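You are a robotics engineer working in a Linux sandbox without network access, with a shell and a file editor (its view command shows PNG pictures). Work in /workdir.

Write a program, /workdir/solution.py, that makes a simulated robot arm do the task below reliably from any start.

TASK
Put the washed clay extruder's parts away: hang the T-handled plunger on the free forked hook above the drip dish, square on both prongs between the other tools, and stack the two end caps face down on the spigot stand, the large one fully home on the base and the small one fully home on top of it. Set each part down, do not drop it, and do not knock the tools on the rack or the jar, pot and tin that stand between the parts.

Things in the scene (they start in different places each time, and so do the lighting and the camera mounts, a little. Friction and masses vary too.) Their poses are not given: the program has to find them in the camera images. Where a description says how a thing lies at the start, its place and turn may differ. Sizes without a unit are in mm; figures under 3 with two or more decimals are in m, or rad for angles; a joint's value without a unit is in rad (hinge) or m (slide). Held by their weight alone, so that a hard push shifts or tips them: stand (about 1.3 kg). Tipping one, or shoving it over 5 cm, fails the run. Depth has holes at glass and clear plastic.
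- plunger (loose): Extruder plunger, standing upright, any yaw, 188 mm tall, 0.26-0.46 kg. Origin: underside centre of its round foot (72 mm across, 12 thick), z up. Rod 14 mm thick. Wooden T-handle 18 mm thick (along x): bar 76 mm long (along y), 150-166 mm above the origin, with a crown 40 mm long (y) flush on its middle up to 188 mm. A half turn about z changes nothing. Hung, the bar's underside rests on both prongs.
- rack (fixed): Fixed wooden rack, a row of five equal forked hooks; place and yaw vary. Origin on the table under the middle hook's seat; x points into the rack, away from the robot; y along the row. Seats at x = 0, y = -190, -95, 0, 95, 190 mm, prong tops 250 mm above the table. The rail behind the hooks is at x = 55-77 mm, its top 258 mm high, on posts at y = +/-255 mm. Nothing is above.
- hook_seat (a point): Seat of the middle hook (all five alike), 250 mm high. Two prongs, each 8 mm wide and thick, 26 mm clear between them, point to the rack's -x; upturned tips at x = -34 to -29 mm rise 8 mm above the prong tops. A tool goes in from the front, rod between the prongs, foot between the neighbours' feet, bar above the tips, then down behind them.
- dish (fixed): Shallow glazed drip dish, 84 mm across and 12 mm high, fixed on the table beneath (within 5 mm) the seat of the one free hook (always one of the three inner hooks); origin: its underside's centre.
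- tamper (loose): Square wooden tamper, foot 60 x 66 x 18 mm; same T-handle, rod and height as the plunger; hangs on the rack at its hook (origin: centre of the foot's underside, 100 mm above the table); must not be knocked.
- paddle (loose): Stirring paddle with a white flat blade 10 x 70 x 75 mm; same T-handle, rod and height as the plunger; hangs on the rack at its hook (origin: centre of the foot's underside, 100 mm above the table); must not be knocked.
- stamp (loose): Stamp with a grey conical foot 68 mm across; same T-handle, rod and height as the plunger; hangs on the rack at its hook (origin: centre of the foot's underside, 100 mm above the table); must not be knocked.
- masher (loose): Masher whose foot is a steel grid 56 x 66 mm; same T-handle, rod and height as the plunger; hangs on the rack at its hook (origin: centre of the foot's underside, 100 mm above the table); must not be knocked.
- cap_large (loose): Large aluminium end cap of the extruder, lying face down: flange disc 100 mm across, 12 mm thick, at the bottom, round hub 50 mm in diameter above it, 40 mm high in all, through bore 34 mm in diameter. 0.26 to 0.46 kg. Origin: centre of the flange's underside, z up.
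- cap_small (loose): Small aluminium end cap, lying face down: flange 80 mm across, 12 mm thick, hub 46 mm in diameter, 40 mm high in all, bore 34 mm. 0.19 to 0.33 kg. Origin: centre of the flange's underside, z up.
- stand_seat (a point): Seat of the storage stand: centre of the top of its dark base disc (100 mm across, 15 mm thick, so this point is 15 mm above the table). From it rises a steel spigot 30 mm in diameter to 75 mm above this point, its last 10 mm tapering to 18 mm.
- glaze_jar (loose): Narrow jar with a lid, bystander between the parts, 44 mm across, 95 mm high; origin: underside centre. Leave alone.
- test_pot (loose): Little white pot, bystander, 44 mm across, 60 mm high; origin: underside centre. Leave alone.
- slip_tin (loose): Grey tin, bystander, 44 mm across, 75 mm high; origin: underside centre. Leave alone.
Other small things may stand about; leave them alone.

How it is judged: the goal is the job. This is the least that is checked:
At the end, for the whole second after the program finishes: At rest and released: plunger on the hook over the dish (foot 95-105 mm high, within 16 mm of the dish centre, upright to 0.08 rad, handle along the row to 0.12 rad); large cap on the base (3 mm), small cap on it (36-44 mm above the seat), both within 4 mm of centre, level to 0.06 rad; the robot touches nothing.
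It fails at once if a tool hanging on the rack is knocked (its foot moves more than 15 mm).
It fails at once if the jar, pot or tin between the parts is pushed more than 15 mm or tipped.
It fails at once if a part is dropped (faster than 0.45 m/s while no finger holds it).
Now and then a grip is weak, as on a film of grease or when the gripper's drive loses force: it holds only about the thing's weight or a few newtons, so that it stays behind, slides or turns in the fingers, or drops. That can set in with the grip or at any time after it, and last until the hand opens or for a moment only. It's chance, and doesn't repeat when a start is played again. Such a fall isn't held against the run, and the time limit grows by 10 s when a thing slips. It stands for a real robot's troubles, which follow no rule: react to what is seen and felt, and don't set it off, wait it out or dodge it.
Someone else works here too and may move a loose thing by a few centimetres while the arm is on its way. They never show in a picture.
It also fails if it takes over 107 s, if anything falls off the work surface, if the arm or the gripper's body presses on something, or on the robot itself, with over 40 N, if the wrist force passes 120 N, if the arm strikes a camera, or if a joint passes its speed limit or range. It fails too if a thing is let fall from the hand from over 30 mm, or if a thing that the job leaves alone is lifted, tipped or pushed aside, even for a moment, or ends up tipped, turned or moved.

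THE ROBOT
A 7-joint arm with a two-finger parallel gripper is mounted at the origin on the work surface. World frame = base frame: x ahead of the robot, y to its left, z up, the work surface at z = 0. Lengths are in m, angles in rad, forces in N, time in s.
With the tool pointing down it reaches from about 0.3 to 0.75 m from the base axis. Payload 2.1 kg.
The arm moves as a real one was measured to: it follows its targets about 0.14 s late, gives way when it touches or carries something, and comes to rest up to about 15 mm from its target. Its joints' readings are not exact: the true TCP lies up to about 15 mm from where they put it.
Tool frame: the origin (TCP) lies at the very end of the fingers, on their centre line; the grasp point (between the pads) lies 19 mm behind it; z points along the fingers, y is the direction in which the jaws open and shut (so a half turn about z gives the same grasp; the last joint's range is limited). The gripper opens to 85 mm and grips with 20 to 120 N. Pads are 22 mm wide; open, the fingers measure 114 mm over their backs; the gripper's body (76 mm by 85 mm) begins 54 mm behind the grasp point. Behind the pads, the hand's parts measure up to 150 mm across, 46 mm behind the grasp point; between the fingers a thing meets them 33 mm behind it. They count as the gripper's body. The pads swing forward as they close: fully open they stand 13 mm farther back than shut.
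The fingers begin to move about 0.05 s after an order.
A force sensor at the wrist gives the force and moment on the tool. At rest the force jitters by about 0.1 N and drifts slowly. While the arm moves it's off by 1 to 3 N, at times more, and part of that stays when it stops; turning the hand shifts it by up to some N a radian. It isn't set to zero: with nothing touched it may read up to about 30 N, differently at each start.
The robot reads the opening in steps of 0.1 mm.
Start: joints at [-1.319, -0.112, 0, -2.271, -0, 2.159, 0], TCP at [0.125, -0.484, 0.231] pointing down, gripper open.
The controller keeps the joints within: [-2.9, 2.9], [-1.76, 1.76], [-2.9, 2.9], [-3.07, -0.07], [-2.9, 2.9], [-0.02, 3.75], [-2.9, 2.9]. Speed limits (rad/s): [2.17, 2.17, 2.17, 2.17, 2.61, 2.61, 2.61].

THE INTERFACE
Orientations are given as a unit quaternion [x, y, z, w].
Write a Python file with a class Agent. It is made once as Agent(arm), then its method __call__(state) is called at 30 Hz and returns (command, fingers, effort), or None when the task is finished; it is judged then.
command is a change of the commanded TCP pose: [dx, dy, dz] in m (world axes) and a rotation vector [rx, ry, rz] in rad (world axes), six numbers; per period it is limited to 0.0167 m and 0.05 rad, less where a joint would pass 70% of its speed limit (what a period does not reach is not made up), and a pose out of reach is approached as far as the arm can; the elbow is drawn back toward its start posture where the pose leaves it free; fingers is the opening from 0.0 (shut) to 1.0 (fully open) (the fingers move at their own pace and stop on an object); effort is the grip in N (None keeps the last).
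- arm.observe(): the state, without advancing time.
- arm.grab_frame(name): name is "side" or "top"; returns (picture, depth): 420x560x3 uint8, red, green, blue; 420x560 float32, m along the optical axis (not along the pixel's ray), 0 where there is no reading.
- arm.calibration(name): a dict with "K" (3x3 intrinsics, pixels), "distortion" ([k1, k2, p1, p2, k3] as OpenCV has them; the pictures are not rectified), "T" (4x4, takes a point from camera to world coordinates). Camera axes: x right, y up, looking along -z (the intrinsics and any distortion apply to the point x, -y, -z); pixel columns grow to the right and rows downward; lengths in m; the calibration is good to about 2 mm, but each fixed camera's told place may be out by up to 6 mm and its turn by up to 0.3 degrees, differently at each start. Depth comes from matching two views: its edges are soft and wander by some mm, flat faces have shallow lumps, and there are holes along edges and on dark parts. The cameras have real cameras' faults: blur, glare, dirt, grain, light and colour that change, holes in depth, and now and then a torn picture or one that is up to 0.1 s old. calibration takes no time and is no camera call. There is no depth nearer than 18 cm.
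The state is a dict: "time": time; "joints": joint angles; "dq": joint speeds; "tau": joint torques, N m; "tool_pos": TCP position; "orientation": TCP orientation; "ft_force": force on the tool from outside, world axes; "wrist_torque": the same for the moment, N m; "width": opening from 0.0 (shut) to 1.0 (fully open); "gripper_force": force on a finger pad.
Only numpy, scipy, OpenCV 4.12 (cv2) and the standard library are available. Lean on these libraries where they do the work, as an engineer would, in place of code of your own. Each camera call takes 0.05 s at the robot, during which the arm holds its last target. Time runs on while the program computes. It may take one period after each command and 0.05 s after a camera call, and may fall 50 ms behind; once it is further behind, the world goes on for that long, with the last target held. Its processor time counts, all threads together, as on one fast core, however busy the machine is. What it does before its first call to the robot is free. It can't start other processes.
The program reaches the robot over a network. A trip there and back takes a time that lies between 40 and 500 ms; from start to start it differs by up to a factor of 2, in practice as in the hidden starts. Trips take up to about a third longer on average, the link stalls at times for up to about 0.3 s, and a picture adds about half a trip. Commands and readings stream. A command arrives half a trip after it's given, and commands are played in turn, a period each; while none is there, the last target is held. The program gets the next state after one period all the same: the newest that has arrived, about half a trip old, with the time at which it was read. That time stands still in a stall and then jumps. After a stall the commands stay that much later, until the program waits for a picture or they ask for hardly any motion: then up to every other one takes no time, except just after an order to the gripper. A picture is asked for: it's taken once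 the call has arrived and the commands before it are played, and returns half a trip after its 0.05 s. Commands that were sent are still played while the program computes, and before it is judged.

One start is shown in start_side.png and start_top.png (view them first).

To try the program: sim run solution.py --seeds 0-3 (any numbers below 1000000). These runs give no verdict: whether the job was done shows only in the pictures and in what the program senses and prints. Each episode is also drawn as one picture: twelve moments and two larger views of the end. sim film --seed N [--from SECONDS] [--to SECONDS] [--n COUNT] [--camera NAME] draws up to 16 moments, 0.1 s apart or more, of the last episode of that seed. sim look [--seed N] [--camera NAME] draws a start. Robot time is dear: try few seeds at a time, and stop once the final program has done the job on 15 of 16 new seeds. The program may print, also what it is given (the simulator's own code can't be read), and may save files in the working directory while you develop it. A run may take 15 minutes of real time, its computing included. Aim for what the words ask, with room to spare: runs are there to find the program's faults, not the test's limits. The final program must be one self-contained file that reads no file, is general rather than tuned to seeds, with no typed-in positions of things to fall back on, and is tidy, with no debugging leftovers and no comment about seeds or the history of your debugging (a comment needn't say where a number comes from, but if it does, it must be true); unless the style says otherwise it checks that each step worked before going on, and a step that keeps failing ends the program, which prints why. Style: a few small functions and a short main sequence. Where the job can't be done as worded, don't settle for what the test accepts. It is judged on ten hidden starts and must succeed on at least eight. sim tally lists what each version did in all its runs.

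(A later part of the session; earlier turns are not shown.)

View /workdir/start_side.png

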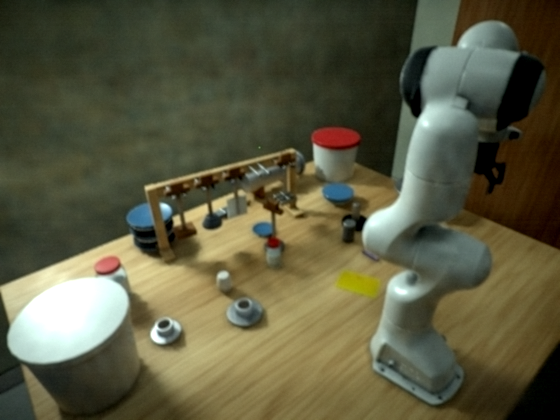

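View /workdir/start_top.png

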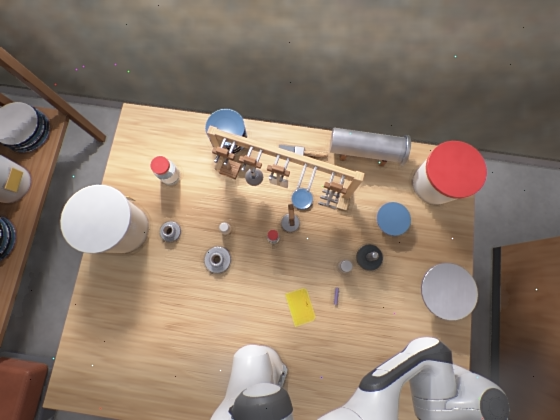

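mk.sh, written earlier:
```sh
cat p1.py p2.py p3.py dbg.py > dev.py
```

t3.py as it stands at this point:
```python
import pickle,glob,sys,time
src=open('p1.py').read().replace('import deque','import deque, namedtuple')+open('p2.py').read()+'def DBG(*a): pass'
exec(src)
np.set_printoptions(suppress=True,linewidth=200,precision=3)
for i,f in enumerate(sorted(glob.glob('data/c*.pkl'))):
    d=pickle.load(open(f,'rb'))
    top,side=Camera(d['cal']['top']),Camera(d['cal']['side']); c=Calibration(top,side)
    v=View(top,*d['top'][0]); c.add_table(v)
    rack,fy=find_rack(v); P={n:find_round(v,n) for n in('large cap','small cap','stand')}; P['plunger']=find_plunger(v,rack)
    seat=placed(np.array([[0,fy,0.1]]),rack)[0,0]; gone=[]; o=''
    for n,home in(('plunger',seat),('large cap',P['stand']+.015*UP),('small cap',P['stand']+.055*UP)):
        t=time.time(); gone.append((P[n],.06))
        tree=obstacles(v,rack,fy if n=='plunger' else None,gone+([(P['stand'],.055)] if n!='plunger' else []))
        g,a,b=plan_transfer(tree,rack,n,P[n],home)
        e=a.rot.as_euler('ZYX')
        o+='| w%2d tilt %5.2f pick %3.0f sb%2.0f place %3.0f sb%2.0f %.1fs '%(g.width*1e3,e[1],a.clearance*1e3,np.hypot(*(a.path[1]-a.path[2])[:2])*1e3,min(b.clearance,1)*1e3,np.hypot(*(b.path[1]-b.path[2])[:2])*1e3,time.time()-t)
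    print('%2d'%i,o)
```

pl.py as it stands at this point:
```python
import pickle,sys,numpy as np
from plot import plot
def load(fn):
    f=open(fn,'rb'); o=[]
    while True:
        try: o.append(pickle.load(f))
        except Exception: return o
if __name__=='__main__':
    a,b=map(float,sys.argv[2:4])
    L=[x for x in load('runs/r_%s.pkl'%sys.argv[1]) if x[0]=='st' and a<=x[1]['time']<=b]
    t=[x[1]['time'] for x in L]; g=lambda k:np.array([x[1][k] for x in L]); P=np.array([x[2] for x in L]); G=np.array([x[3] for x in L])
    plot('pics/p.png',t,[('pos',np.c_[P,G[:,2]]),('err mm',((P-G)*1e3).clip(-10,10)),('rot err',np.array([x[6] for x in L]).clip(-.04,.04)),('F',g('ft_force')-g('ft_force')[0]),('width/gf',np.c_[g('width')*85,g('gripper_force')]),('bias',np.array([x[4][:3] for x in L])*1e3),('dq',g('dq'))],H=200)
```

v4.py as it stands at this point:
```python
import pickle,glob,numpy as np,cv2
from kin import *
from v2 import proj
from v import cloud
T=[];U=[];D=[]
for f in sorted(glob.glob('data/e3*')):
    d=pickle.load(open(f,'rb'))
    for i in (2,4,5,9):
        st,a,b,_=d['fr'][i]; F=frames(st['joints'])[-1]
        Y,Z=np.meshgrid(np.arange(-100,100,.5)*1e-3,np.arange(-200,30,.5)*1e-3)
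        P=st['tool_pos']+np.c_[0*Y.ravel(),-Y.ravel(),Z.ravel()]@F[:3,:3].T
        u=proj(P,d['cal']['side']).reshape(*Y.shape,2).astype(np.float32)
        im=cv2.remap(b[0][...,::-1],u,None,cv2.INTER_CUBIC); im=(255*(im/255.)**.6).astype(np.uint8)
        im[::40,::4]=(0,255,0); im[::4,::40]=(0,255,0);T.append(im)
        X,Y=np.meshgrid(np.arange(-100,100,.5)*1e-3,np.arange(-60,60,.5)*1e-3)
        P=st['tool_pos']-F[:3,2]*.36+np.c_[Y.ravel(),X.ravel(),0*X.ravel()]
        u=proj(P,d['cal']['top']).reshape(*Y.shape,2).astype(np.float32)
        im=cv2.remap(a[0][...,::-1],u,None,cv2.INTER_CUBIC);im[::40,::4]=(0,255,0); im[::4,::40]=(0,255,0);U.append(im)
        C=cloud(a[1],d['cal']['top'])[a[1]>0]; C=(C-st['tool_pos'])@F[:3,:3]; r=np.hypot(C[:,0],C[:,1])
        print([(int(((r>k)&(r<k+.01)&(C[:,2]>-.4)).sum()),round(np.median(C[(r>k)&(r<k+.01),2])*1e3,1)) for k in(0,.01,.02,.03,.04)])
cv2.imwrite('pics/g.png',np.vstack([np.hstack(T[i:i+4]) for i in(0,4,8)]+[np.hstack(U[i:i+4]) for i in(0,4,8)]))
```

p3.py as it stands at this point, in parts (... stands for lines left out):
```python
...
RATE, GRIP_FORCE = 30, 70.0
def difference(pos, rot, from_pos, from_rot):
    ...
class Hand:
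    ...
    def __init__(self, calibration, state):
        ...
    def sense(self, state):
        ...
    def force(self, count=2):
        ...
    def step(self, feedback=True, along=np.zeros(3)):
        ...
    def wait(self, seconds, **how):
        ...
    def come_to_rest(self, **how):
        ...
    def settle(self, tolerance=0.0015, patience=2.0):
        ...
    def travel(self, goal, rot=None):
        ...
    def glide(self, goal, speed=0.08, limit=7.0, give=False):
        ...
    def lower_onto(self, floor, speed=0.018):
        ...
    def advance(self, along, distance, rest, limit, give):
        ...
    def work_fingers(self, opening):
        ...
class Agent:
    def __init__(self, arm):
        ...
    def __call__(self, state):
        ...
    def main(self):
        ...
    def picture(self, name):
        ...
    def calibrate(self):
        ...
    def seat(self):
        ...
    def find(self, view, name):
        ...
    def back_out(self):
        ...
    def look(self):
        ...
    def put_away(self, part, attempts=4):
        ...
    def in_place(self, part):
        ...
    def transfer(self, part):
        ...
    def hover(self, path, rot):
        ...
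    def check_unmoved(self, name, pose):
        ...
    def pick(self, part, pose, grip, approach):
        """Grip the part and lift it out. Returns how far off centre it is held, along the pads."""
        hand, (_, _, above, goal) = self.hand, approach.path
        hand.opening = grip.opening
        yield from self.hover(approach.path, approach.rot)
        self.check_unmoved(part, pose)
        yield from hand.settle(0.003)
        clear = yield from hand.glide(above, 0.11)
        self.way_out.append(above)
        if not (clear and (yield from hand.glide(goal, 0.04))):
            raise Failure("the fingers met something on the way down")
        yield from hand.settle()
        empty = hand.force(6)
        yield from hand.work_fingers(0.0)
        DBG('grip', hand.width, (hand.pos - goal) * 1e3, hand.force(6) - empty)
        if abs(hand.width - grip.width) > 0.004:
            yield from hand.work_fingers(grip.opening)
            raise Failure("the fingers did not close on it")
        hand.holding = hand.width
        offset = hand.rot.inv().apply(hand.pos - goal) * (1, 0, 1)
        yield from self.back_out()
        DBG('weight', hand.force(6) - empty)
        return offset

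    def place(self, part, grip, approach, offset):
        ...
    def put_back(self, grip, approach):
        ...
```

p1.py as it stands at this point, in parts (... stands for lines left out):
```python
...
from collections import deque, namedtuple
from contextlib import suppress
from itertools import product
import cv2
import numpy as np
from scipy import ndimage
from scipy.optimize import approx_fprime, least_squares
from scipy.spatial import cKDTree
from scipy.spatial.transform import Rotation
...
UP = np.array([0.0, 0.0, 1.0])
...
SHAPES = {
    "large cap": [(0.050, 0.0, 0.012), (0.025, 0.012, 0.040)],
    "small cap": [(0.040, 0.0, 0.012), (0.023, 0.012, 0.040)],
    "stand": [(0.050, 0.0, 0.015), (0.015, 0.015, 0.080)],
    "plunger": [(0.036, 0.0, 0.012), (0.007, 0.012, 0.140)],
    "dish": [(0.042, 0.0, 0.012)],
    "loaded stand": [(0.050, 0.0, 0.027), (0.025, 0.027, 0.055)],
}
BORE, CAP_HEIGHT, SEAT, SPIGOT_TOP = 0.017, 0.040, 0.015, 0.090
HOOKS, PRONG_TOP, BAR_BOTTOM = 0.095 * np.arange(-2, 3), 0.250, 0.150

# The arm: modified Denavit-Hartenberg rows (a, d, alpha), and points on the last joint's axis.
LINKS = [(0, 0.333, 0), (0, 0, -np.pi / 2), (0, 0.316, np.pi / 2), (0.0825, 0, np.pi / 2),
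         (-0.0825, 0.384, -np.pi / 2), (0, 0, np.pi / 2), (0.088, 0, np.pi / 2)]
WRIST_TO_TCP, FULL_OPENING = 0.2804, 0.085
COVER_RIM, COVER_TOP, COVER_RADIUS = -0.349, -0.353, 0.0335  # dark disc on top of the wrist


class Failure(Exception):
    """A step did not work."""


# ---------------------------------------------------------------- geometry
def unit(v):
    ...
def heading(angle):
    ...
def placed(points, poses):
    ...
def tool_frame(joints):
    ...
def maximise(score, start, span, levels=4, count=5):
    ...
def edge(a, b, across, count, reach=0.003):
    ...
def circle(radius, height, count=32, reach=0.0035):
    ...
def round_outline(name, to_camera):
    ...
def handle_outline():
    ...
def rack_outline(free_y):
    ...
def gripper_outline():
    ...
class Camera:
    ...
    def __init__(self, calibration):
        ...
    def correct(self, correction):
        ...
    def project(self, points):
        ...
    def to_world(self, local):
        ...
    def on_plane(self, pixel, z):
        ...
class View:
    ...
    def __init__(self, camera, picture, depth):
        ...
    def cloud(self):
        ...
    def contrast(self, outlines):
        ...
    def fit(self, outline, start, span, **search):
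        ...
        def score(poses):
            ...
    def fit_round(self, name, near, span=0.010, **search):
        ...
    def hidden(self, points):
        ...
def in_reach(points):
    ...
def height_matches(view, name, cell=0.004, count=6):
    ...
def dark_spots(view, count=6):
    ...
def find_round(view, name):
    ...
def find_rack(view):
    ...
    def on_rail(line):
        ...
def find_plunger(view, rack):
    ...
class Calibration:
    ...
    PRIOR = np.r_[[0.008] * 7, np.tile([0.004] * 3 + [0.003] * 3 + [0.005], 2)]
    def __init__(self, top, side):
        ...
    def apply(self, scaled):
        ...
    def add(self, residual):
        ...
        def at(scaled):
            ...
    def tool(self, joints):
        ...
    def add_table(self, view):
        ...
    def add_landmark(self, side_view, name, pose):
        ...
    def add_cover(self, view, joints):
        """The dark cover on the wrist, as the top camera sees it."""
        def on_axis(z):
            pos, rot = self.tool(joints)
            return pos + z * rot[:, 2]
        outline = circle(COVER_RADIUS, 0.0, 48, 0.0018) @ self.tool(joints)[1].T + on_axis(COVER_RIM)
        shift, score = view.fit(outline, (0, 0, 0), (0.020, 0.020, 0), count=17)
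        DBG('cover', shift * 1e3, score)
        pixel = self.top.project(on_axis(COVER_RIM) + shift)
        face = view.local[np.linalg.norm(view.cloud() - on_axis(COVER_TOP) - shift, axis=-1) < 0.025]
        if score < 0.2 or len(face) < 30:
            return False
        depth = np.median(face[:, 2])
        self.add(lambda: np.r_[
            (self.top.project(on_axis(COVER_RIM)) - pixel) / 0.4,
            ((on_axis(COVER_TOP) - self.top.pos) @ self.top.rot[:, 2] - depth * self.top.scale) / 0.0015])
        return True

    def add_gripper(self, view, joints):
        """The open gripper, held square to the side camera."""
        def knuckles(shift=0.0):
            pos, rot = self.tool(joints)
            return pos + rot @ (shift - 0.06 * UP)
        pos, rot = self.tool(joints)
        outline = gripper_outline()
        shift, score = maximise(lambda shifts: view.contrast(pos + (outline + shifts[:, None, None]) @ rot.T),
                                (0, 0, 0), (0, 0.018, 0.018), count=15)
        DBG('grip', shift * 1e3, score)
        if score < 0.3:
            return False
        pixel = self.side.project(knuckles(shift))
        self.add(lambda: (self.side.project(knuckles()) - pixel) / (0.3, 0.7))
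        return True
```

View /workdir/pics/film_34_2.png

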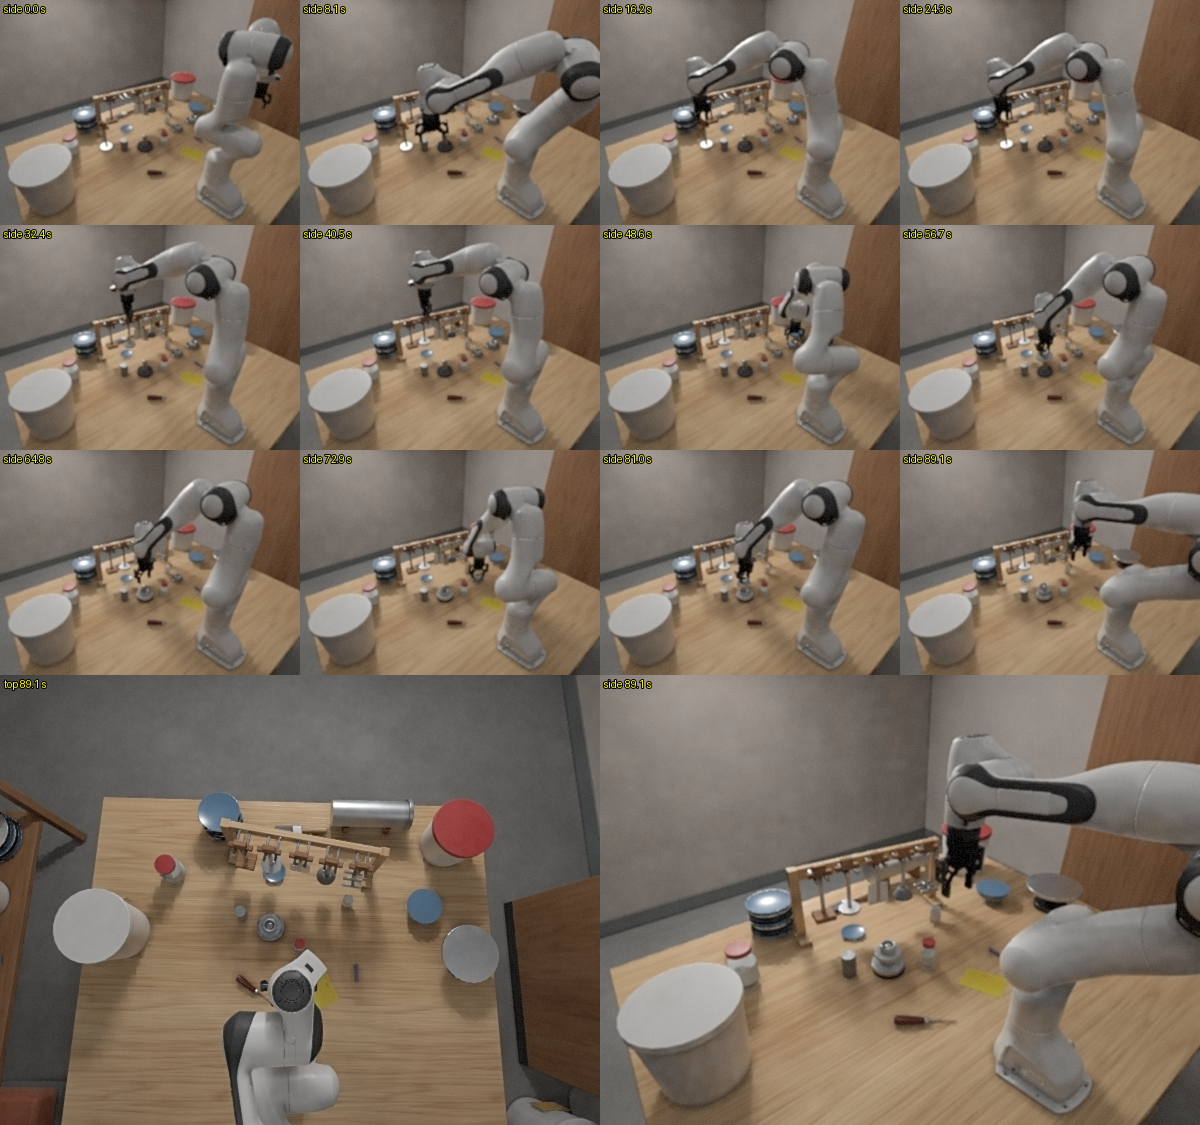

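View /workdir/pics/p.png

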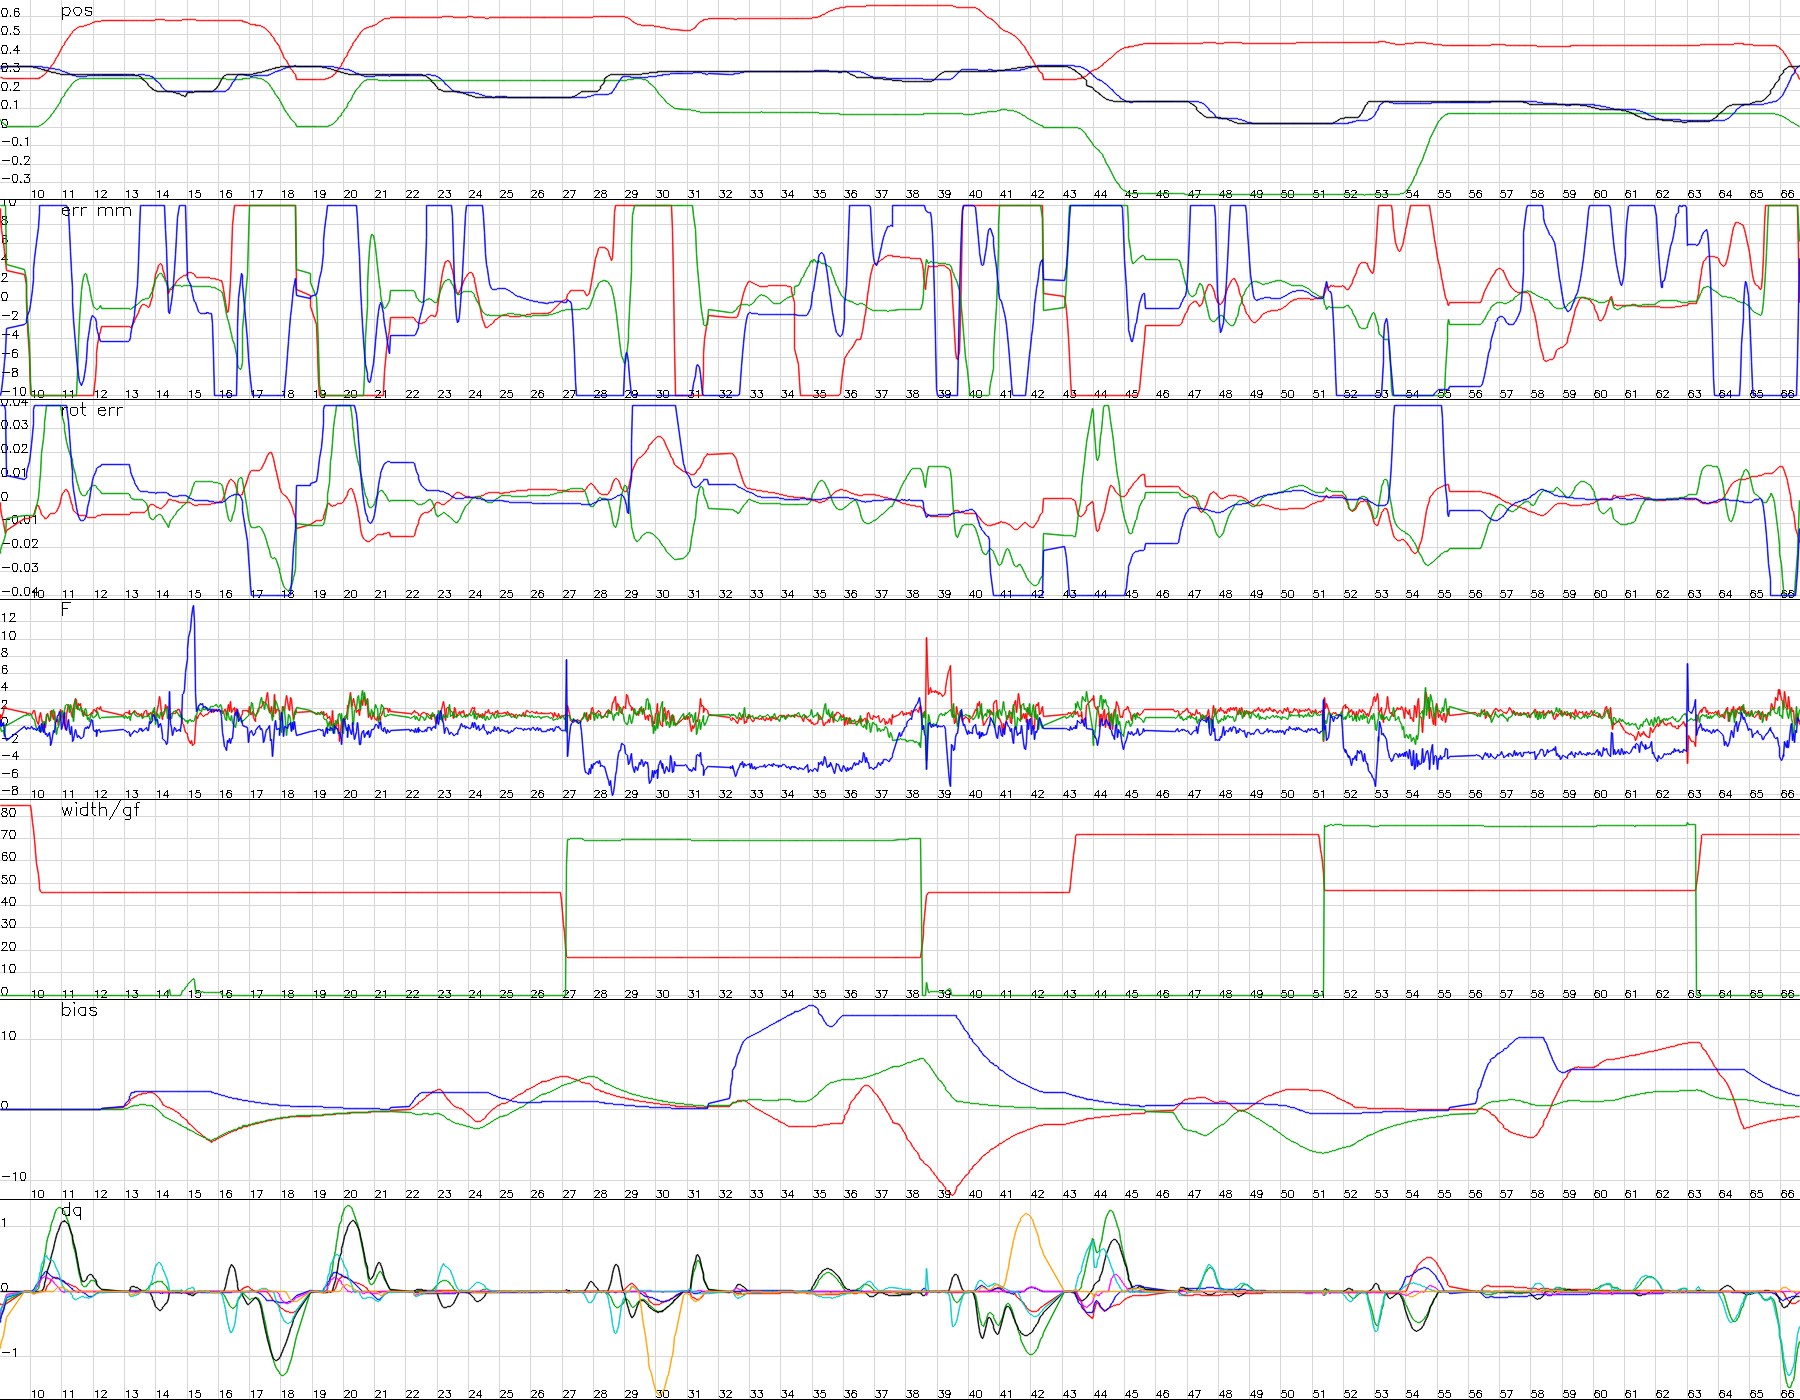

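```bash
cd /workdir; cat > cv.py <<'E'
import sys
exec(open('p1.py').read()+'\ndef DBG(*a): pass')
from pl import load
L=load('runs/r_%s.pkl'%sys.argv[1]); cal=L[0][1]; top,side=Camera(cal['top']),Camera(cal['side']); c=Calibration(top,side)
F=[x for x in L if x[0]=='fr']; c.apply(F[-1][4]); T=[]
for _,n,fr,st,sc in F:
    if n!='top' or st['tool_pos'][0]<.28: continue
    p,r=c.tool(st['joints']); v=View(top,*fr)
    X,Y=np.meshgrid(np.arange(-60,60,.3)*1e-3,np.arange(-60,60,.3)*1e-3)
    u=top.project(p+COVER_RIM*r[:,2]+np.dstack([-Y,-X,0*X])).astype(np.float32)
    im=cv2.remap(cv2.remap(fr[0][...,::-1],*top.maps,cv2.INTER_CUBIC),u,None,cv2.INTER_CUBIC); cv2.circle(im,(200,200),int(COVER_RADIUS/.0003),(0,255,0),1); cv2.drawMarker(im,(200,200),(0,255,0))
    cv2.putText(im,'%.1f %s %.2f'%(st['time'],p.round(2),abs(st['dq']).max()),(0,20),0,.6,(0,0,255)); T.append(im)
while len(T)%4: T.append(T[0]*0)
cv2.imwrite('pics/g.png',np.vstack([np.hstack(T[i:i+4]) for i in range(0,len(T),4)]))
E
python3 cv.py 17344; sim film --seed 2 --from 35 --to 40 --n 6
```

View /workdir/pics/g.png

```text
picture: /workdir/pics/part_0_2.png
```

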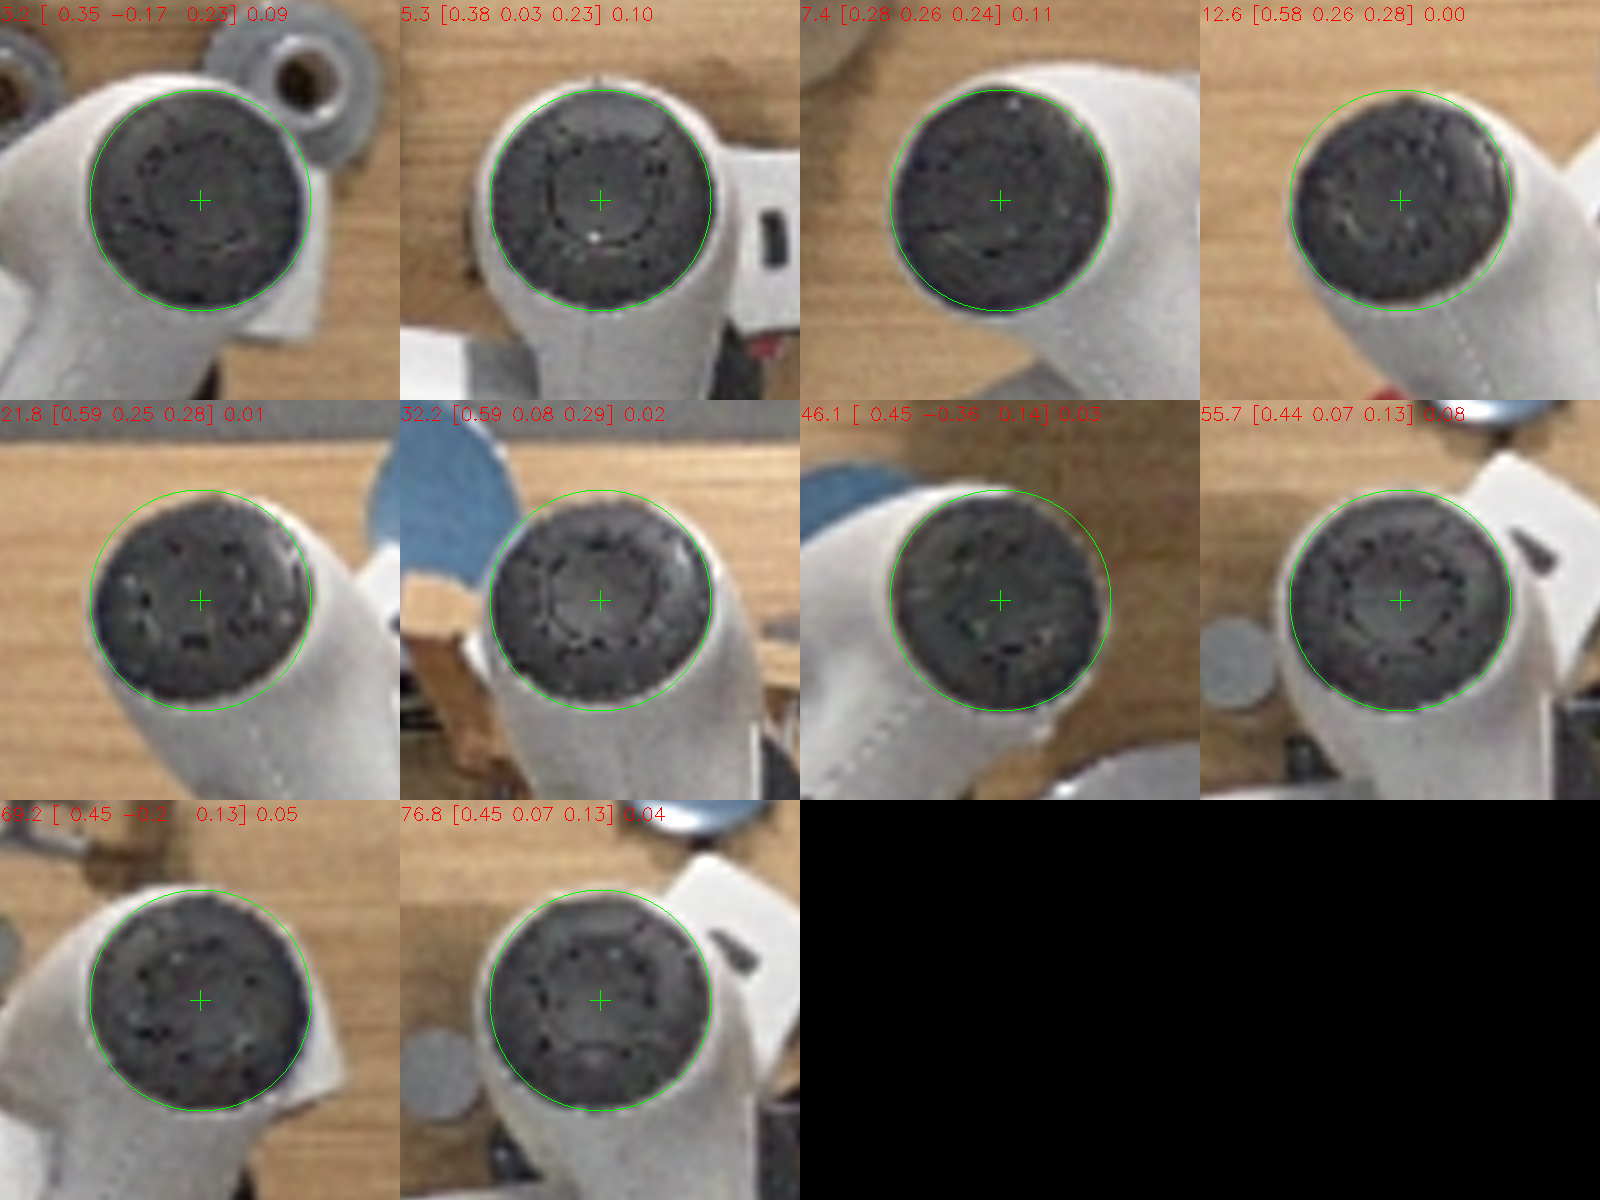

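```bash
cd /workdir; cat > gt.py <<'E'

_B2 = Agent
class Agent(_B2):
    def note(s, *a):
        pickle.dump(('note',) + a, s.f)
    def feel(s, d):
        h = s.hand; rest = h.force(6)
        for _ in range(150):
            if not (yield from h.advance(d, .012 / RATE, rest, 3.5, False)): break
        return h.joints
    def main(s):
        h = s.hand
        yield from s.calibrate()
        yield from s.look()
        s.rack, s.free_hook = find_rack(s.view)
        for k in range(3):
            try:
                part = 'plunger'; pose = s.find(s.view, part); home = s.seat()
                tree = obstacles(s.view, s.rack, s.free_hook, [(pose, .06)])
                grip, pick, place = plan_transfer(tree, s.rack, part, pose, home)
                off = yield from s.pick(part, pose, grip, pick)
                break
            except Failure as e:
                print(e); yield from s.look()
        s.note('plunger', s.gj, grip.width)
        path = place.path + place.rot.apply(off)
        yield from s.hover(path, place.rot); yield from h.settle(); yield from h.glide(path[2] - .015 * UP, .05); yield from h.settle()
        y = heading(s.rack[2] + np.pi / 2); g = h.goal
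        for sg in (1, -1):
            q = yield from s.feel(sg * y); s.note('prong', sg, q); print('prong', (h.pos - path[2]) @ y)
            yield from h.glide(g, limit=50); yield from h.wait(.5)
        s.way_out.append(path[2]); yield from h.lower_onto(.25); yield from h.work_fingers(.036 if grip.width < .02 else grip.opening)
        yield from s.look()
        for part in ('large cap', 'small cap'):
            pose = s.find(s.view, part); grip = GRIPS[part][0]
            tree = obstacles(s.view, s.rack, None, [(pose, .06)])
            opts = [[plan_approach(tree, s.rack, part, grip._replace(turn=0.), 0., pose, .03, a + b, [0.]) for b in (0, np.pi / 2)] for a in np.arange(0, 1.5, .2)]
            o = max(opts, key=lambda o: min(x.clearance for x in o)); print([x.clearance for x in o])
            if min(x.clearance for x in o) < .008: continue
            qs = []
            for a in o:
                h.opening = .085
                yield from s.hover(a.path, a.rot)
                s.way_out.append(a.path[2]); h.opening = .08
                yield from h.glide(a.path[3] + .002 * UP); yield from h.settle(.003); yield from h.work_fingers(0); yield from h.wait(.3, feedback=False); qs.append((h.joints, h.width))
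                yield from h.work_fingers(.08); yield from s.back_out()
            yield from s.look(); s.note('cap', part, qs)
        h.opening = 0
        yield from h.travel(np.array([.31, 0, .15])); yield from h.glide(np.array([.31, 0, .015]), .08)
        q = yield from s.feel(-UP); s.note('table', q); print('table', h.pos)
        yield from h.glide(h.goal + .1 * UP, limit=50)
E
sed -i "s/^        hand.holding = hand.width$/        hand.holding = hand.width; self.gj = hand.joints/" p3.py; sh mk.sh; cat dev.py gt.py > dev_gt.py; sed -i "s/; self.gj = hand.joints//" p3.py; sim run dev_gt.py --seeds 1,2,4,6 | grep -v -E 'cover|grip \['
cat > fc.py <<'E'
import glob,pickle
exec(open('p1.py').read()+'\ndef DBG(*a): pass')
from scipy.optimize import minimize
np.set_printoptions(suppress=True,linewidth=220,precision=4)
D=[]
for f in sorted(glob.glob('data/e3*')):
    d=pickle.load(open(f,'rb')); top=Camera(d['cal']['top'])
    for sa,a,b,sb in d['fr'][1:]: D.append((View(top,*a),tool_frame(sa['joints']*[1,1,1,1,1,1,0])))
def sc(x):
    s=0
    for v,(p,r) in D:
        o=(circle(x[1]*.01,0.,48,.0018)*[x[2],1,1])@(r@Rotation.from_euler('y',x[0]).as_matrix()).T+p-.349*r[:,2]
        s+=v.fit(o,(0,0,0),(.016,.016,0),count=9)[1]
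    return -s/len(D)
print([(t,sc([t,3.35,1])) for t in(-.3,-.2,-.1,0,.1,.2,.3)])
r=minimize(sc,[-.15,3.35,1.],method='Nelder-Mead',options=dict(maxfev=70,initial_simplex=[[-.2,3.35,1],[.0,3.35,1],[-.2,3.25,1],[-.2,3.35,1.03]])); print(r.x,r.fun)
from p1 import *
for v,(p,r) in D[::4]:
    C=(v.cloud().reshape(-1,3)-p)@r; C=C[(np.hypot(C[:,0],C[:,1])<.024)&(abs(C[:,2]+.35)<.03)]
    print(np.linalg.lstsq(np.c_[C[:,:2],C[:,0]*0+1],C[:,2],rcond=None)[0])
E
OMP_NUM_THREADS=1 python3 fc.py
```

```text
seed 1: ran (88.34 s, 1.87 s of it while the program computed)
  peaks (forces smoothed over 0.04 s; joint_speed as a share of its limit): {'wrist_N': 18.52, 'joint_speed': 0.66}
  printed:
    /workdir/runs/r_19625.pkl
    [8.1] cal [-1.3 -2.   0.3 -3.  -5.4 -4.3  0.   2.  -3.1  2.9 -2.9  0.5  1.   1.3  1.3  2.3 -0.8  0.9  0.3  0.5 -6.1]
    [14.1] side plunger [-3.8  0.7] 0.4083 0.4086 0.0
    [19.0] grip 0.0169 [ 0.958  0.393 -0.111] [ 0.638 -0.216  0.442]
    [20.8] weight [-0.3 -0.5 -2.3]
    [29.8] contact [0.592 0.037 0.287] [-0.2 -3.8 -0. ]
    prong 0.007700224376409987
    [32.8] contact [0.592 0.024 0.288] [-0.5  3.7 -0. ]
    prong -0.0053912403981748735
    [36.8] contact [0.589 0.03  0.262] [-1.   0.2  5.1]
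    [np.float64(0.024029627608066005), np.float64(0.024029627608066005)]
    [np.float64(0.015524251527195845), np.float64(0.023319343073802727)]
    [85.2] contact [ 0.31  -0.002  0.002] [-1.6 -0.5  5.2]
    table [ 0.31  -0.002  0.002]
seed 2: ran (92.35 s, 1.55 s of it while the program computed)
  peaks (forces smoothed over 0.04 s; joint_speed as a share of its limit): {'wrist_N': 16.96, 'joint_speed': 0.65}; upsets: ['plunger was moved 19 mm at 14.0 s']
  printed:
    /workdir/runs/r_19623.pkl
    [7.4] cal [-3.1  1.5 -0.7 -0.9 -7.  -6.1  0.  -4.5 -0.4 -2.   0.5  1.4  0.4  3.6 -5.1 -1.  -0.7 -2.1  3.1 -1.8 -1.3]
    [12.6] side plunger [ 3.1 -1.2] 0.5575 0.5573 0.0
    [14.7] contact [0.58  0.264 0.191] [-1.7 -0.1  7.4]
    the fingers met something on the way down
    [22.1] side plunger [ 3.1 -0.7] 0.5553 0.5558 0.0
    [27.3] grip 0.0169 [ 0.064 -1.44  -0.163] [-0.076 -0.207 -0.632]
    [29.1] weight [ 0.9  0.  -2. ]
    [37.8] contact [0.656 0.071 0.288] [-0.5 -3.7 -0.2]
    prong 0.00016278942534284505
    [41.8] contact [0.654 0.057 0.288] [ 0.7  3.6 -0.4]
    prong -0.01310498908521411
    [45.4] contact [0.66  0.07  0.263] [-1.5 -0.3  5.1]
    [np.float64(0.03404815395173924), np.float64(0.03404815395173924)]
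    [np.float64(0.032897513829445967), np.float64(0.0370532418558256)]
    [89.3] contact [0.31  0.001 0.002] [-3.7  1.   8.8]
    table [0.31  0.001 0.002]
seed 4: ran (79.02 s, 1.07 s of it while the program computed)
  peaks (forces smoothed over 0.04 s; joint_speed as a share of its limit): {'wrist_N': 17.55, 'joint_speed': 0.67}
  printed:
    /workdir/runs/r_19624.pkl
    [8.0] cal [ -5.6  -3.5  -2.5  -7.2  -9.1 -15.7   0.    0.6  -2.    0.6   1.4  -0.8   1.4  -0.7  -3.4   1.8   0.4  -3.1  -0.7  -1.1  -2.6]
    [12.1] side plunger [-2.4  5. ] 0.4269 0.4274 0.0
    [16.3] grip 0.0167 [ 0.891 -0.246  0.709] [-0.02  -0.577 -0.053]
    [17.6] weight [ 0.1  0.3 -5.2]
    [24.4] contact [0.69  0.097 0.289] [-1.3 -3.4  0.3]
    prong 0.002276555654711823
    [28.0] contact [0.689 0.083 0.289] [1.  3.4 0.4]
    prong -0.011371813803920954
    [31.4] contact [0.694 0.095 0.265] [-1.4 -0.6  5.4]
    [np.float64(0.02991731999229747), np.float64(0.02991731999229747)]
    [np.float64(0.07152654170160547), np.float64(0.07369902566259502)]
    [75.8] contact [ 0.311 -0.003  0.002] [-4.  -1.4 11.5]
    table [ 0.311 -0.003  0.002]
seed 6: ran (79.2 s, 1.68 s of it while the program computed)
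  peaks (forces smoothed over 0.04 s; joint_speed as a share of its limit): {'wrist_N': 17.38, 'joint_speed': 0.65}
  printed:
    /workdir/runs/r_19626.pkl
    [7.8] cal [ -3.2  -2.2   0.9  -3.5 -10.9  -7.    0.    1.4  -1.2  -0.    3.5   1.1  -0.6  -2.7  -3.4  -0.   -2.7   0.2   0.9   0.1   3. ]
    [12.6] side plunger [ 9.3 -1.2] 0.4631 0.4597 0.0312
    [16.7] grip 0.0169 [ 0.394  0.321 -1.067] [ 1.393 -0.451  0.104]
    [18.0] weight [-0.2  0.1 -4.7]
    [26.2] contact [0.658 0.079 0.286] [-0.2 -3.5 -0.7]
    prong -0.0009392221157075323
    [29.8] contact [0.66  0.066 0.287] [-0.1  3.6 -0.2]
    prong -0.01400308453573413
    [33.5] contact [0.657 0.079 0.263] [-1.3 -0.7  5.3]
    [np.float64(0.038419910686288875), np.float64(0.038419910686288875)]
    [np.float64(0.047021093677384884), np.float64(0.047602081691004654)]
    [76.1] contact [ 0.31  -0.001  0.003] [-2.9 -0.8 10.2]
    table [ 0.31  -0.001  0.003]
seed 1 drawn, picture: /workdir/pics/film_38_1.png
seed 2 drawn, picture: /workdir/pics/film_38_2.png
seed 4 drawn, picture: /workdir/pics/film_38_4.png
seed 6 drawn, picture: /workdir/pics/film_38_6.png
4 run
[(-0.3, np.float32(-0.5687327)), (-0.2, np.float32(-0.6405647)), (-0.1, np.float32(-0.62121403)), (0, np.float32(-0.56978303)), (0.1, np.float32(-0.5358812)), (0.2, np.float32(-0.5226483)), (0.3, np.float32(-0.5182034))]
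[-0.2462  3.3504  1.04  ] -0.6443548202514648
[ 0.203   0.0511 -0.3506]
[ 0.1202 -0.0045 -0.3517]
[ 0.1623  0.0017 -0.3509]
[ 0.2568 -0.0103 -0.3479]
[ 0.1695 -0.0001 -0.351 ]
[ 0.1584  0.0186 -0.3456]
[ 0.1453 -0.0107 -0.356 ]
[ 0.205  -0.0521 -0.356 ]
[ 0.2056  0.0407 -0.358 ]
```

```bash
cd /workdir; python3 - <<'E'
s=open('p1.py').read()
s=s.replace('''COVER_RIM, COVER_TOP, COVER_RADIUS = -0.349, -0.353, 0.0335  # dark disc on top of the wrist
''','''# The dark disc on top of the wrist, in the tool frame with the last joint at zero.
COVER, COVER_RADIUS, COVER_SLANT, COVER_BULGE = np.array([0.0, 0.0, -0.349]), 0.034, -0.2, 0.003
''').replace(", and points on the last joint's axis.",".")
a=s.index('        def on_axis(z):'); b=s.index('    def add_gripper')
s=s[:a]+'''        def on_wrist(points):
            pos, rot = self.tool(joints * (np.arange(7) < 6))
            return pos + points @ rot.T
        rim = circle(COVER_RADIUS, 0.0, 48, 0.0018) @ Rotation.from_euler("y", COVER_SLANT).as_matrix().T
        shift, score = view.fit(on_wrist(COVER + rim), (0, 0, 0), (0.020, 0.020, 0), count=17)
        DBG('cover', shift * 1e3, score)
        pixel, crest = self.top.project(on_wrist(COVER) + shift), COVER - COVER_BULGE * UP
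        face = view.local[np.linalg.norm((view.cloud() - on_wrist(crest) - shift) * (1, 1, 0.5), axis=-1) < 0.020]
        if score < 0.3 or len(face) < 30:
            return False
        depth = np.median(face[:, 2])
        self.add(lambda: np.r_[
            (self.top.project(on_wrist(COVER)) - pixel) / 0.3,
            ((on_wrist(crest) - self.top.pos) @ self.top.rot[:, 2] - depth * self.top.scale) / 0.0015])
        return True

'''+s[b:]
open('p1.py','w').write(s)
E
cat > ev.py <<'E'
import sys,os
exec(open('p1.py').read()+'\ndef DBG(*a): pass')
from pl import load
np.set_printoptions(suppress=True,linewidth=220,precision=1)
def ev(id,hover=True,show=True):
    L=[x for x in load('runs/r_%s.pkl'%id) if x[0]!='st']; cal=L[0][1]; top,side=Camera(cal['top']),Camera(cal['side']); c=Calibration(top,side); cam=dict(top=top,side=side)
    F=[x for x in L if x[0]=='fr']; V=lambda x:View(cam[x[1]],*x[2])
    v,s=V(F[0]),V(F[1]); c.add_table(v); c.add_table(s); rack,fy=find_rack(v)
    for n in('stand','large cap','small cap'): c.add_landmark(s,n,find_round(v,n))
    c.add_landmark(s,'plunger',find_plunger(v,rack)); c.add_landmark(s,'dish',v.fit_round('dish',placed(np.array([[0,fy,0]]),rack)[0,0])[0])
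    for k in range(2,8): (c.add_cover if F[k][1]=='top' else c.add_gripper)(V(F[k]),F[k][3]['joints'])
    if hover:
        for x in F[8:]:
            if x[1]=='top' and np.hypot(*x[3]['tool_pos'][:2])>.33 and x[3]['tool_pos'][2]<.315 and abs(x[3]['dq'][[1,3]]).max()<.05: c.add_cover(V(x),x[3]['joints'])
    rack,fy=find_rack(V(F[8])); o={}; pr=[]; look=None; out=[]
    for x in L:
        if x[0]=='fr' and x[1]=='top' and abs(x[3]['tool_pos'][2]-.33)<.02 and x[3]['tool_pos'][0]<.33: look=x
        if x[0]!='note': continue
        if x[1]=='plunger':
            pl=find_plunger(V(look),rack); p,r=c.tool(x[2]); off=r.T@((pl-p)*(1-UP))*[1,0,0]; o['pick dir']=r[:2,0]; o['pl']=pl[:2]*100
        if x[1]=='prong':
            p,r=c.tool(x[3]); pr.append(p+r@off)
            if len(pr)==2: o['hook']=((np.mean(pr,0)-rack*(1-UP))@heading(rack[2]+np.pi/2)-fy)*1e3; o['hook dir']=r[:2,0]; out.append(o['hook'])
        if x[1]=='cap':
            pos=find_round(V(look),x[2]); A=[];b=[]
            for q,w in x[3]:
                p,r=c.tool(q); A.append(r[:2,1]); b.append(r[:2,1]@(p-pos)[:2])
            o[x[2]]=np.r_[np.linalg.solve(A,b)*1e3,pos[:2]*100]; out+=list(o[x[2]][:2])
        if x[1]=='table': o['z']=c.tool(x[2])[0][2]*1e3; out.append(o['z'])
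    r=c.matrix@c.scaled-c.target
    if show: print(id,{k:np.round(v,1).tolist() for k,v in o.items()},'\n  ',c.scaled*c.PRIOR*1e3,'rms %.2f'%r[21:].std())
    return out
if __name__=='__main__':
  for h in(False,True):
    for i in(19625,19623,19624,19626): ev(i,h)
E
OMP_NUM_THREADS=1 python3 ev.py
```

```text
19625 {'pick dir': [-0.4, 0.9], 'pl': [47.9, 40.5], 'hook': 1.2, 'hook dir': [0.0, 1.0], 'large cap': [8.3, -5.2, 53.4, -36.3], 'small cap': [8.2, 1.1, 46.2, 15.4], 'z': 3.7} 
   [-1.4 -3.7 -0.6 -3.2 -4.9 -5.6  0.   1.5 -3.6  2.7 -2.9  0.2  1.2  1.3  1.5  1.9 -0.6  0.7  0.4  0.4 -6. ] rms 0.55
19623 {'pick dir': [1.0, 0.3], 'pl': [59.4, 25.4], 'hook': -5.8, 'hook dir': [0.2, 1.0], 'large cap': [4.2, -4.9, 45.3, -35.9], 'small cap': [4.6, -3.4, 44.5, -20.1], 'z': 3.3} 
   [-3.  -1.4 -1.4 -1.9 -7.5 -6.5 -0.  -5.9 -0.5 -2.   0.3  0.9  0.4  3.7 -5.  -1.4 -0.4 -2.2  3.4 -1.9 -1.2] rms 0.74
19624 {'pick dir': [0.7, 0.7], 'pl': [50.0, -9.9], 'hook': -5.0, 'hook dir': [0.2, 1.0], 'large cap': [4.6, -1.4, 46.7, 15.7], 'small cap': [4.3, -1.0, 43.5, 30.6], 'z': 2.7} 
   [ -5.   -6.4  -2.6  -9.   -9.1 -12.8  -0.   -0.5  -1.5   0.8   1.3  -1.    1.   -0.5  -3.6   1.9   0.7  -3.2  -0.4  -1.   -2.4] rms 0.92
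19626 {'pick dir': [0.3, 1.0], 'pl': [42.5, 33.9], 'hook': -6.7, 'hook dir': [0.0, 1.0], 'large cap': [6.1, -2.7, 37.3, -27.8], 'small cap': [6.0, 1.5, 44.0, 8.1], 'z': 3.5} 
   [ -2.5  -4.2   0.7  -4.2 -10.1  -6.7   0.    0.6  -0.7  -0.2   3.5   0.9  -1.   -2.8  -3.5   0.   -2.3   0.2   1.2   0.3   3.3] rms 0.93
19625 {'pick dir': [-0.4, 0.9], 'pl': [48.1, 40.5], 'hook': 0.3, 'hook dir': [0.0, 1.0], 'large cap': [5.7, -4.0, 53.8, -36.4], 'small cap': [6.5, 2.5, 46.5, 15.3], 'z': 3.2} 
   [-5.3  1.7  3.9 -0.6 -3.2  0.5 -0.   0.6 -2.7  4.3 -4.1 -2.8  2.4  3.   2.4  3.2 -0.8  0.5 -0.4  0.2 -5.3] rms 0.71
19623 {'pick dir': [1.0, 0.3], 'pl': [59.4, 25.3], 'hook': -5.9, 'hook dir': [0.2, 1.0], 'large cap': [2.4, -4.6, 45.4, -35.9], 'small cap': [3.1, -3.4, 44.6, -20.1], 'z': 2.8} 
   [-3.8  0.2 -1.6 -2.8 -6.5 -3.5  0.  -6.3 -1.1 -2.7  0.1 -0.2  1.2  3.3 -4.7 -1.2 -0.9 -2.3  3.1 -2.4 -1.4] rms 0.70
19624 {'pick dir': [0.7, 0.7], 'pl': [50.3, -9.9], 'hook': -5.0, 'hook dir': [0.2, 1.0], 'large cap': [4.3, -0.4, 46.9, 15.8], 'small cap': [3.4, 0.2, 43.7, 30.7], 'z': 2.8} 
   [-9.8 -2.3  3.2 -4.8 -7.9 -7.9 -0.  -1.  -0.6  3.9  0.8 -3.1  2.1  2.4 -3.3  4.   2.1 -3.1 -0.9 -1.1 -0.2] rms 1.01
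19626 {'pick dir': [0.3, 1.0], 'pl': [42.6, 34.0], 'hook': -6.2, 'hook dir': [0.0, 1.0], 'large cap': [4.7, -3.6, 37.5, -27.7], 'small cap': [4.9, 1.2, 44.2, 8.1], 'z': 3.0} 
   [-4.9 -1.1  2.8 -4.3 -5.8 -2.   0.   0.6 -2.1 -1.4  4.8 -0.5 -0.2 -3.5 -3.2  0.8 -2.7  0.3  0.6  0.2  3.2] rms 0.92
```

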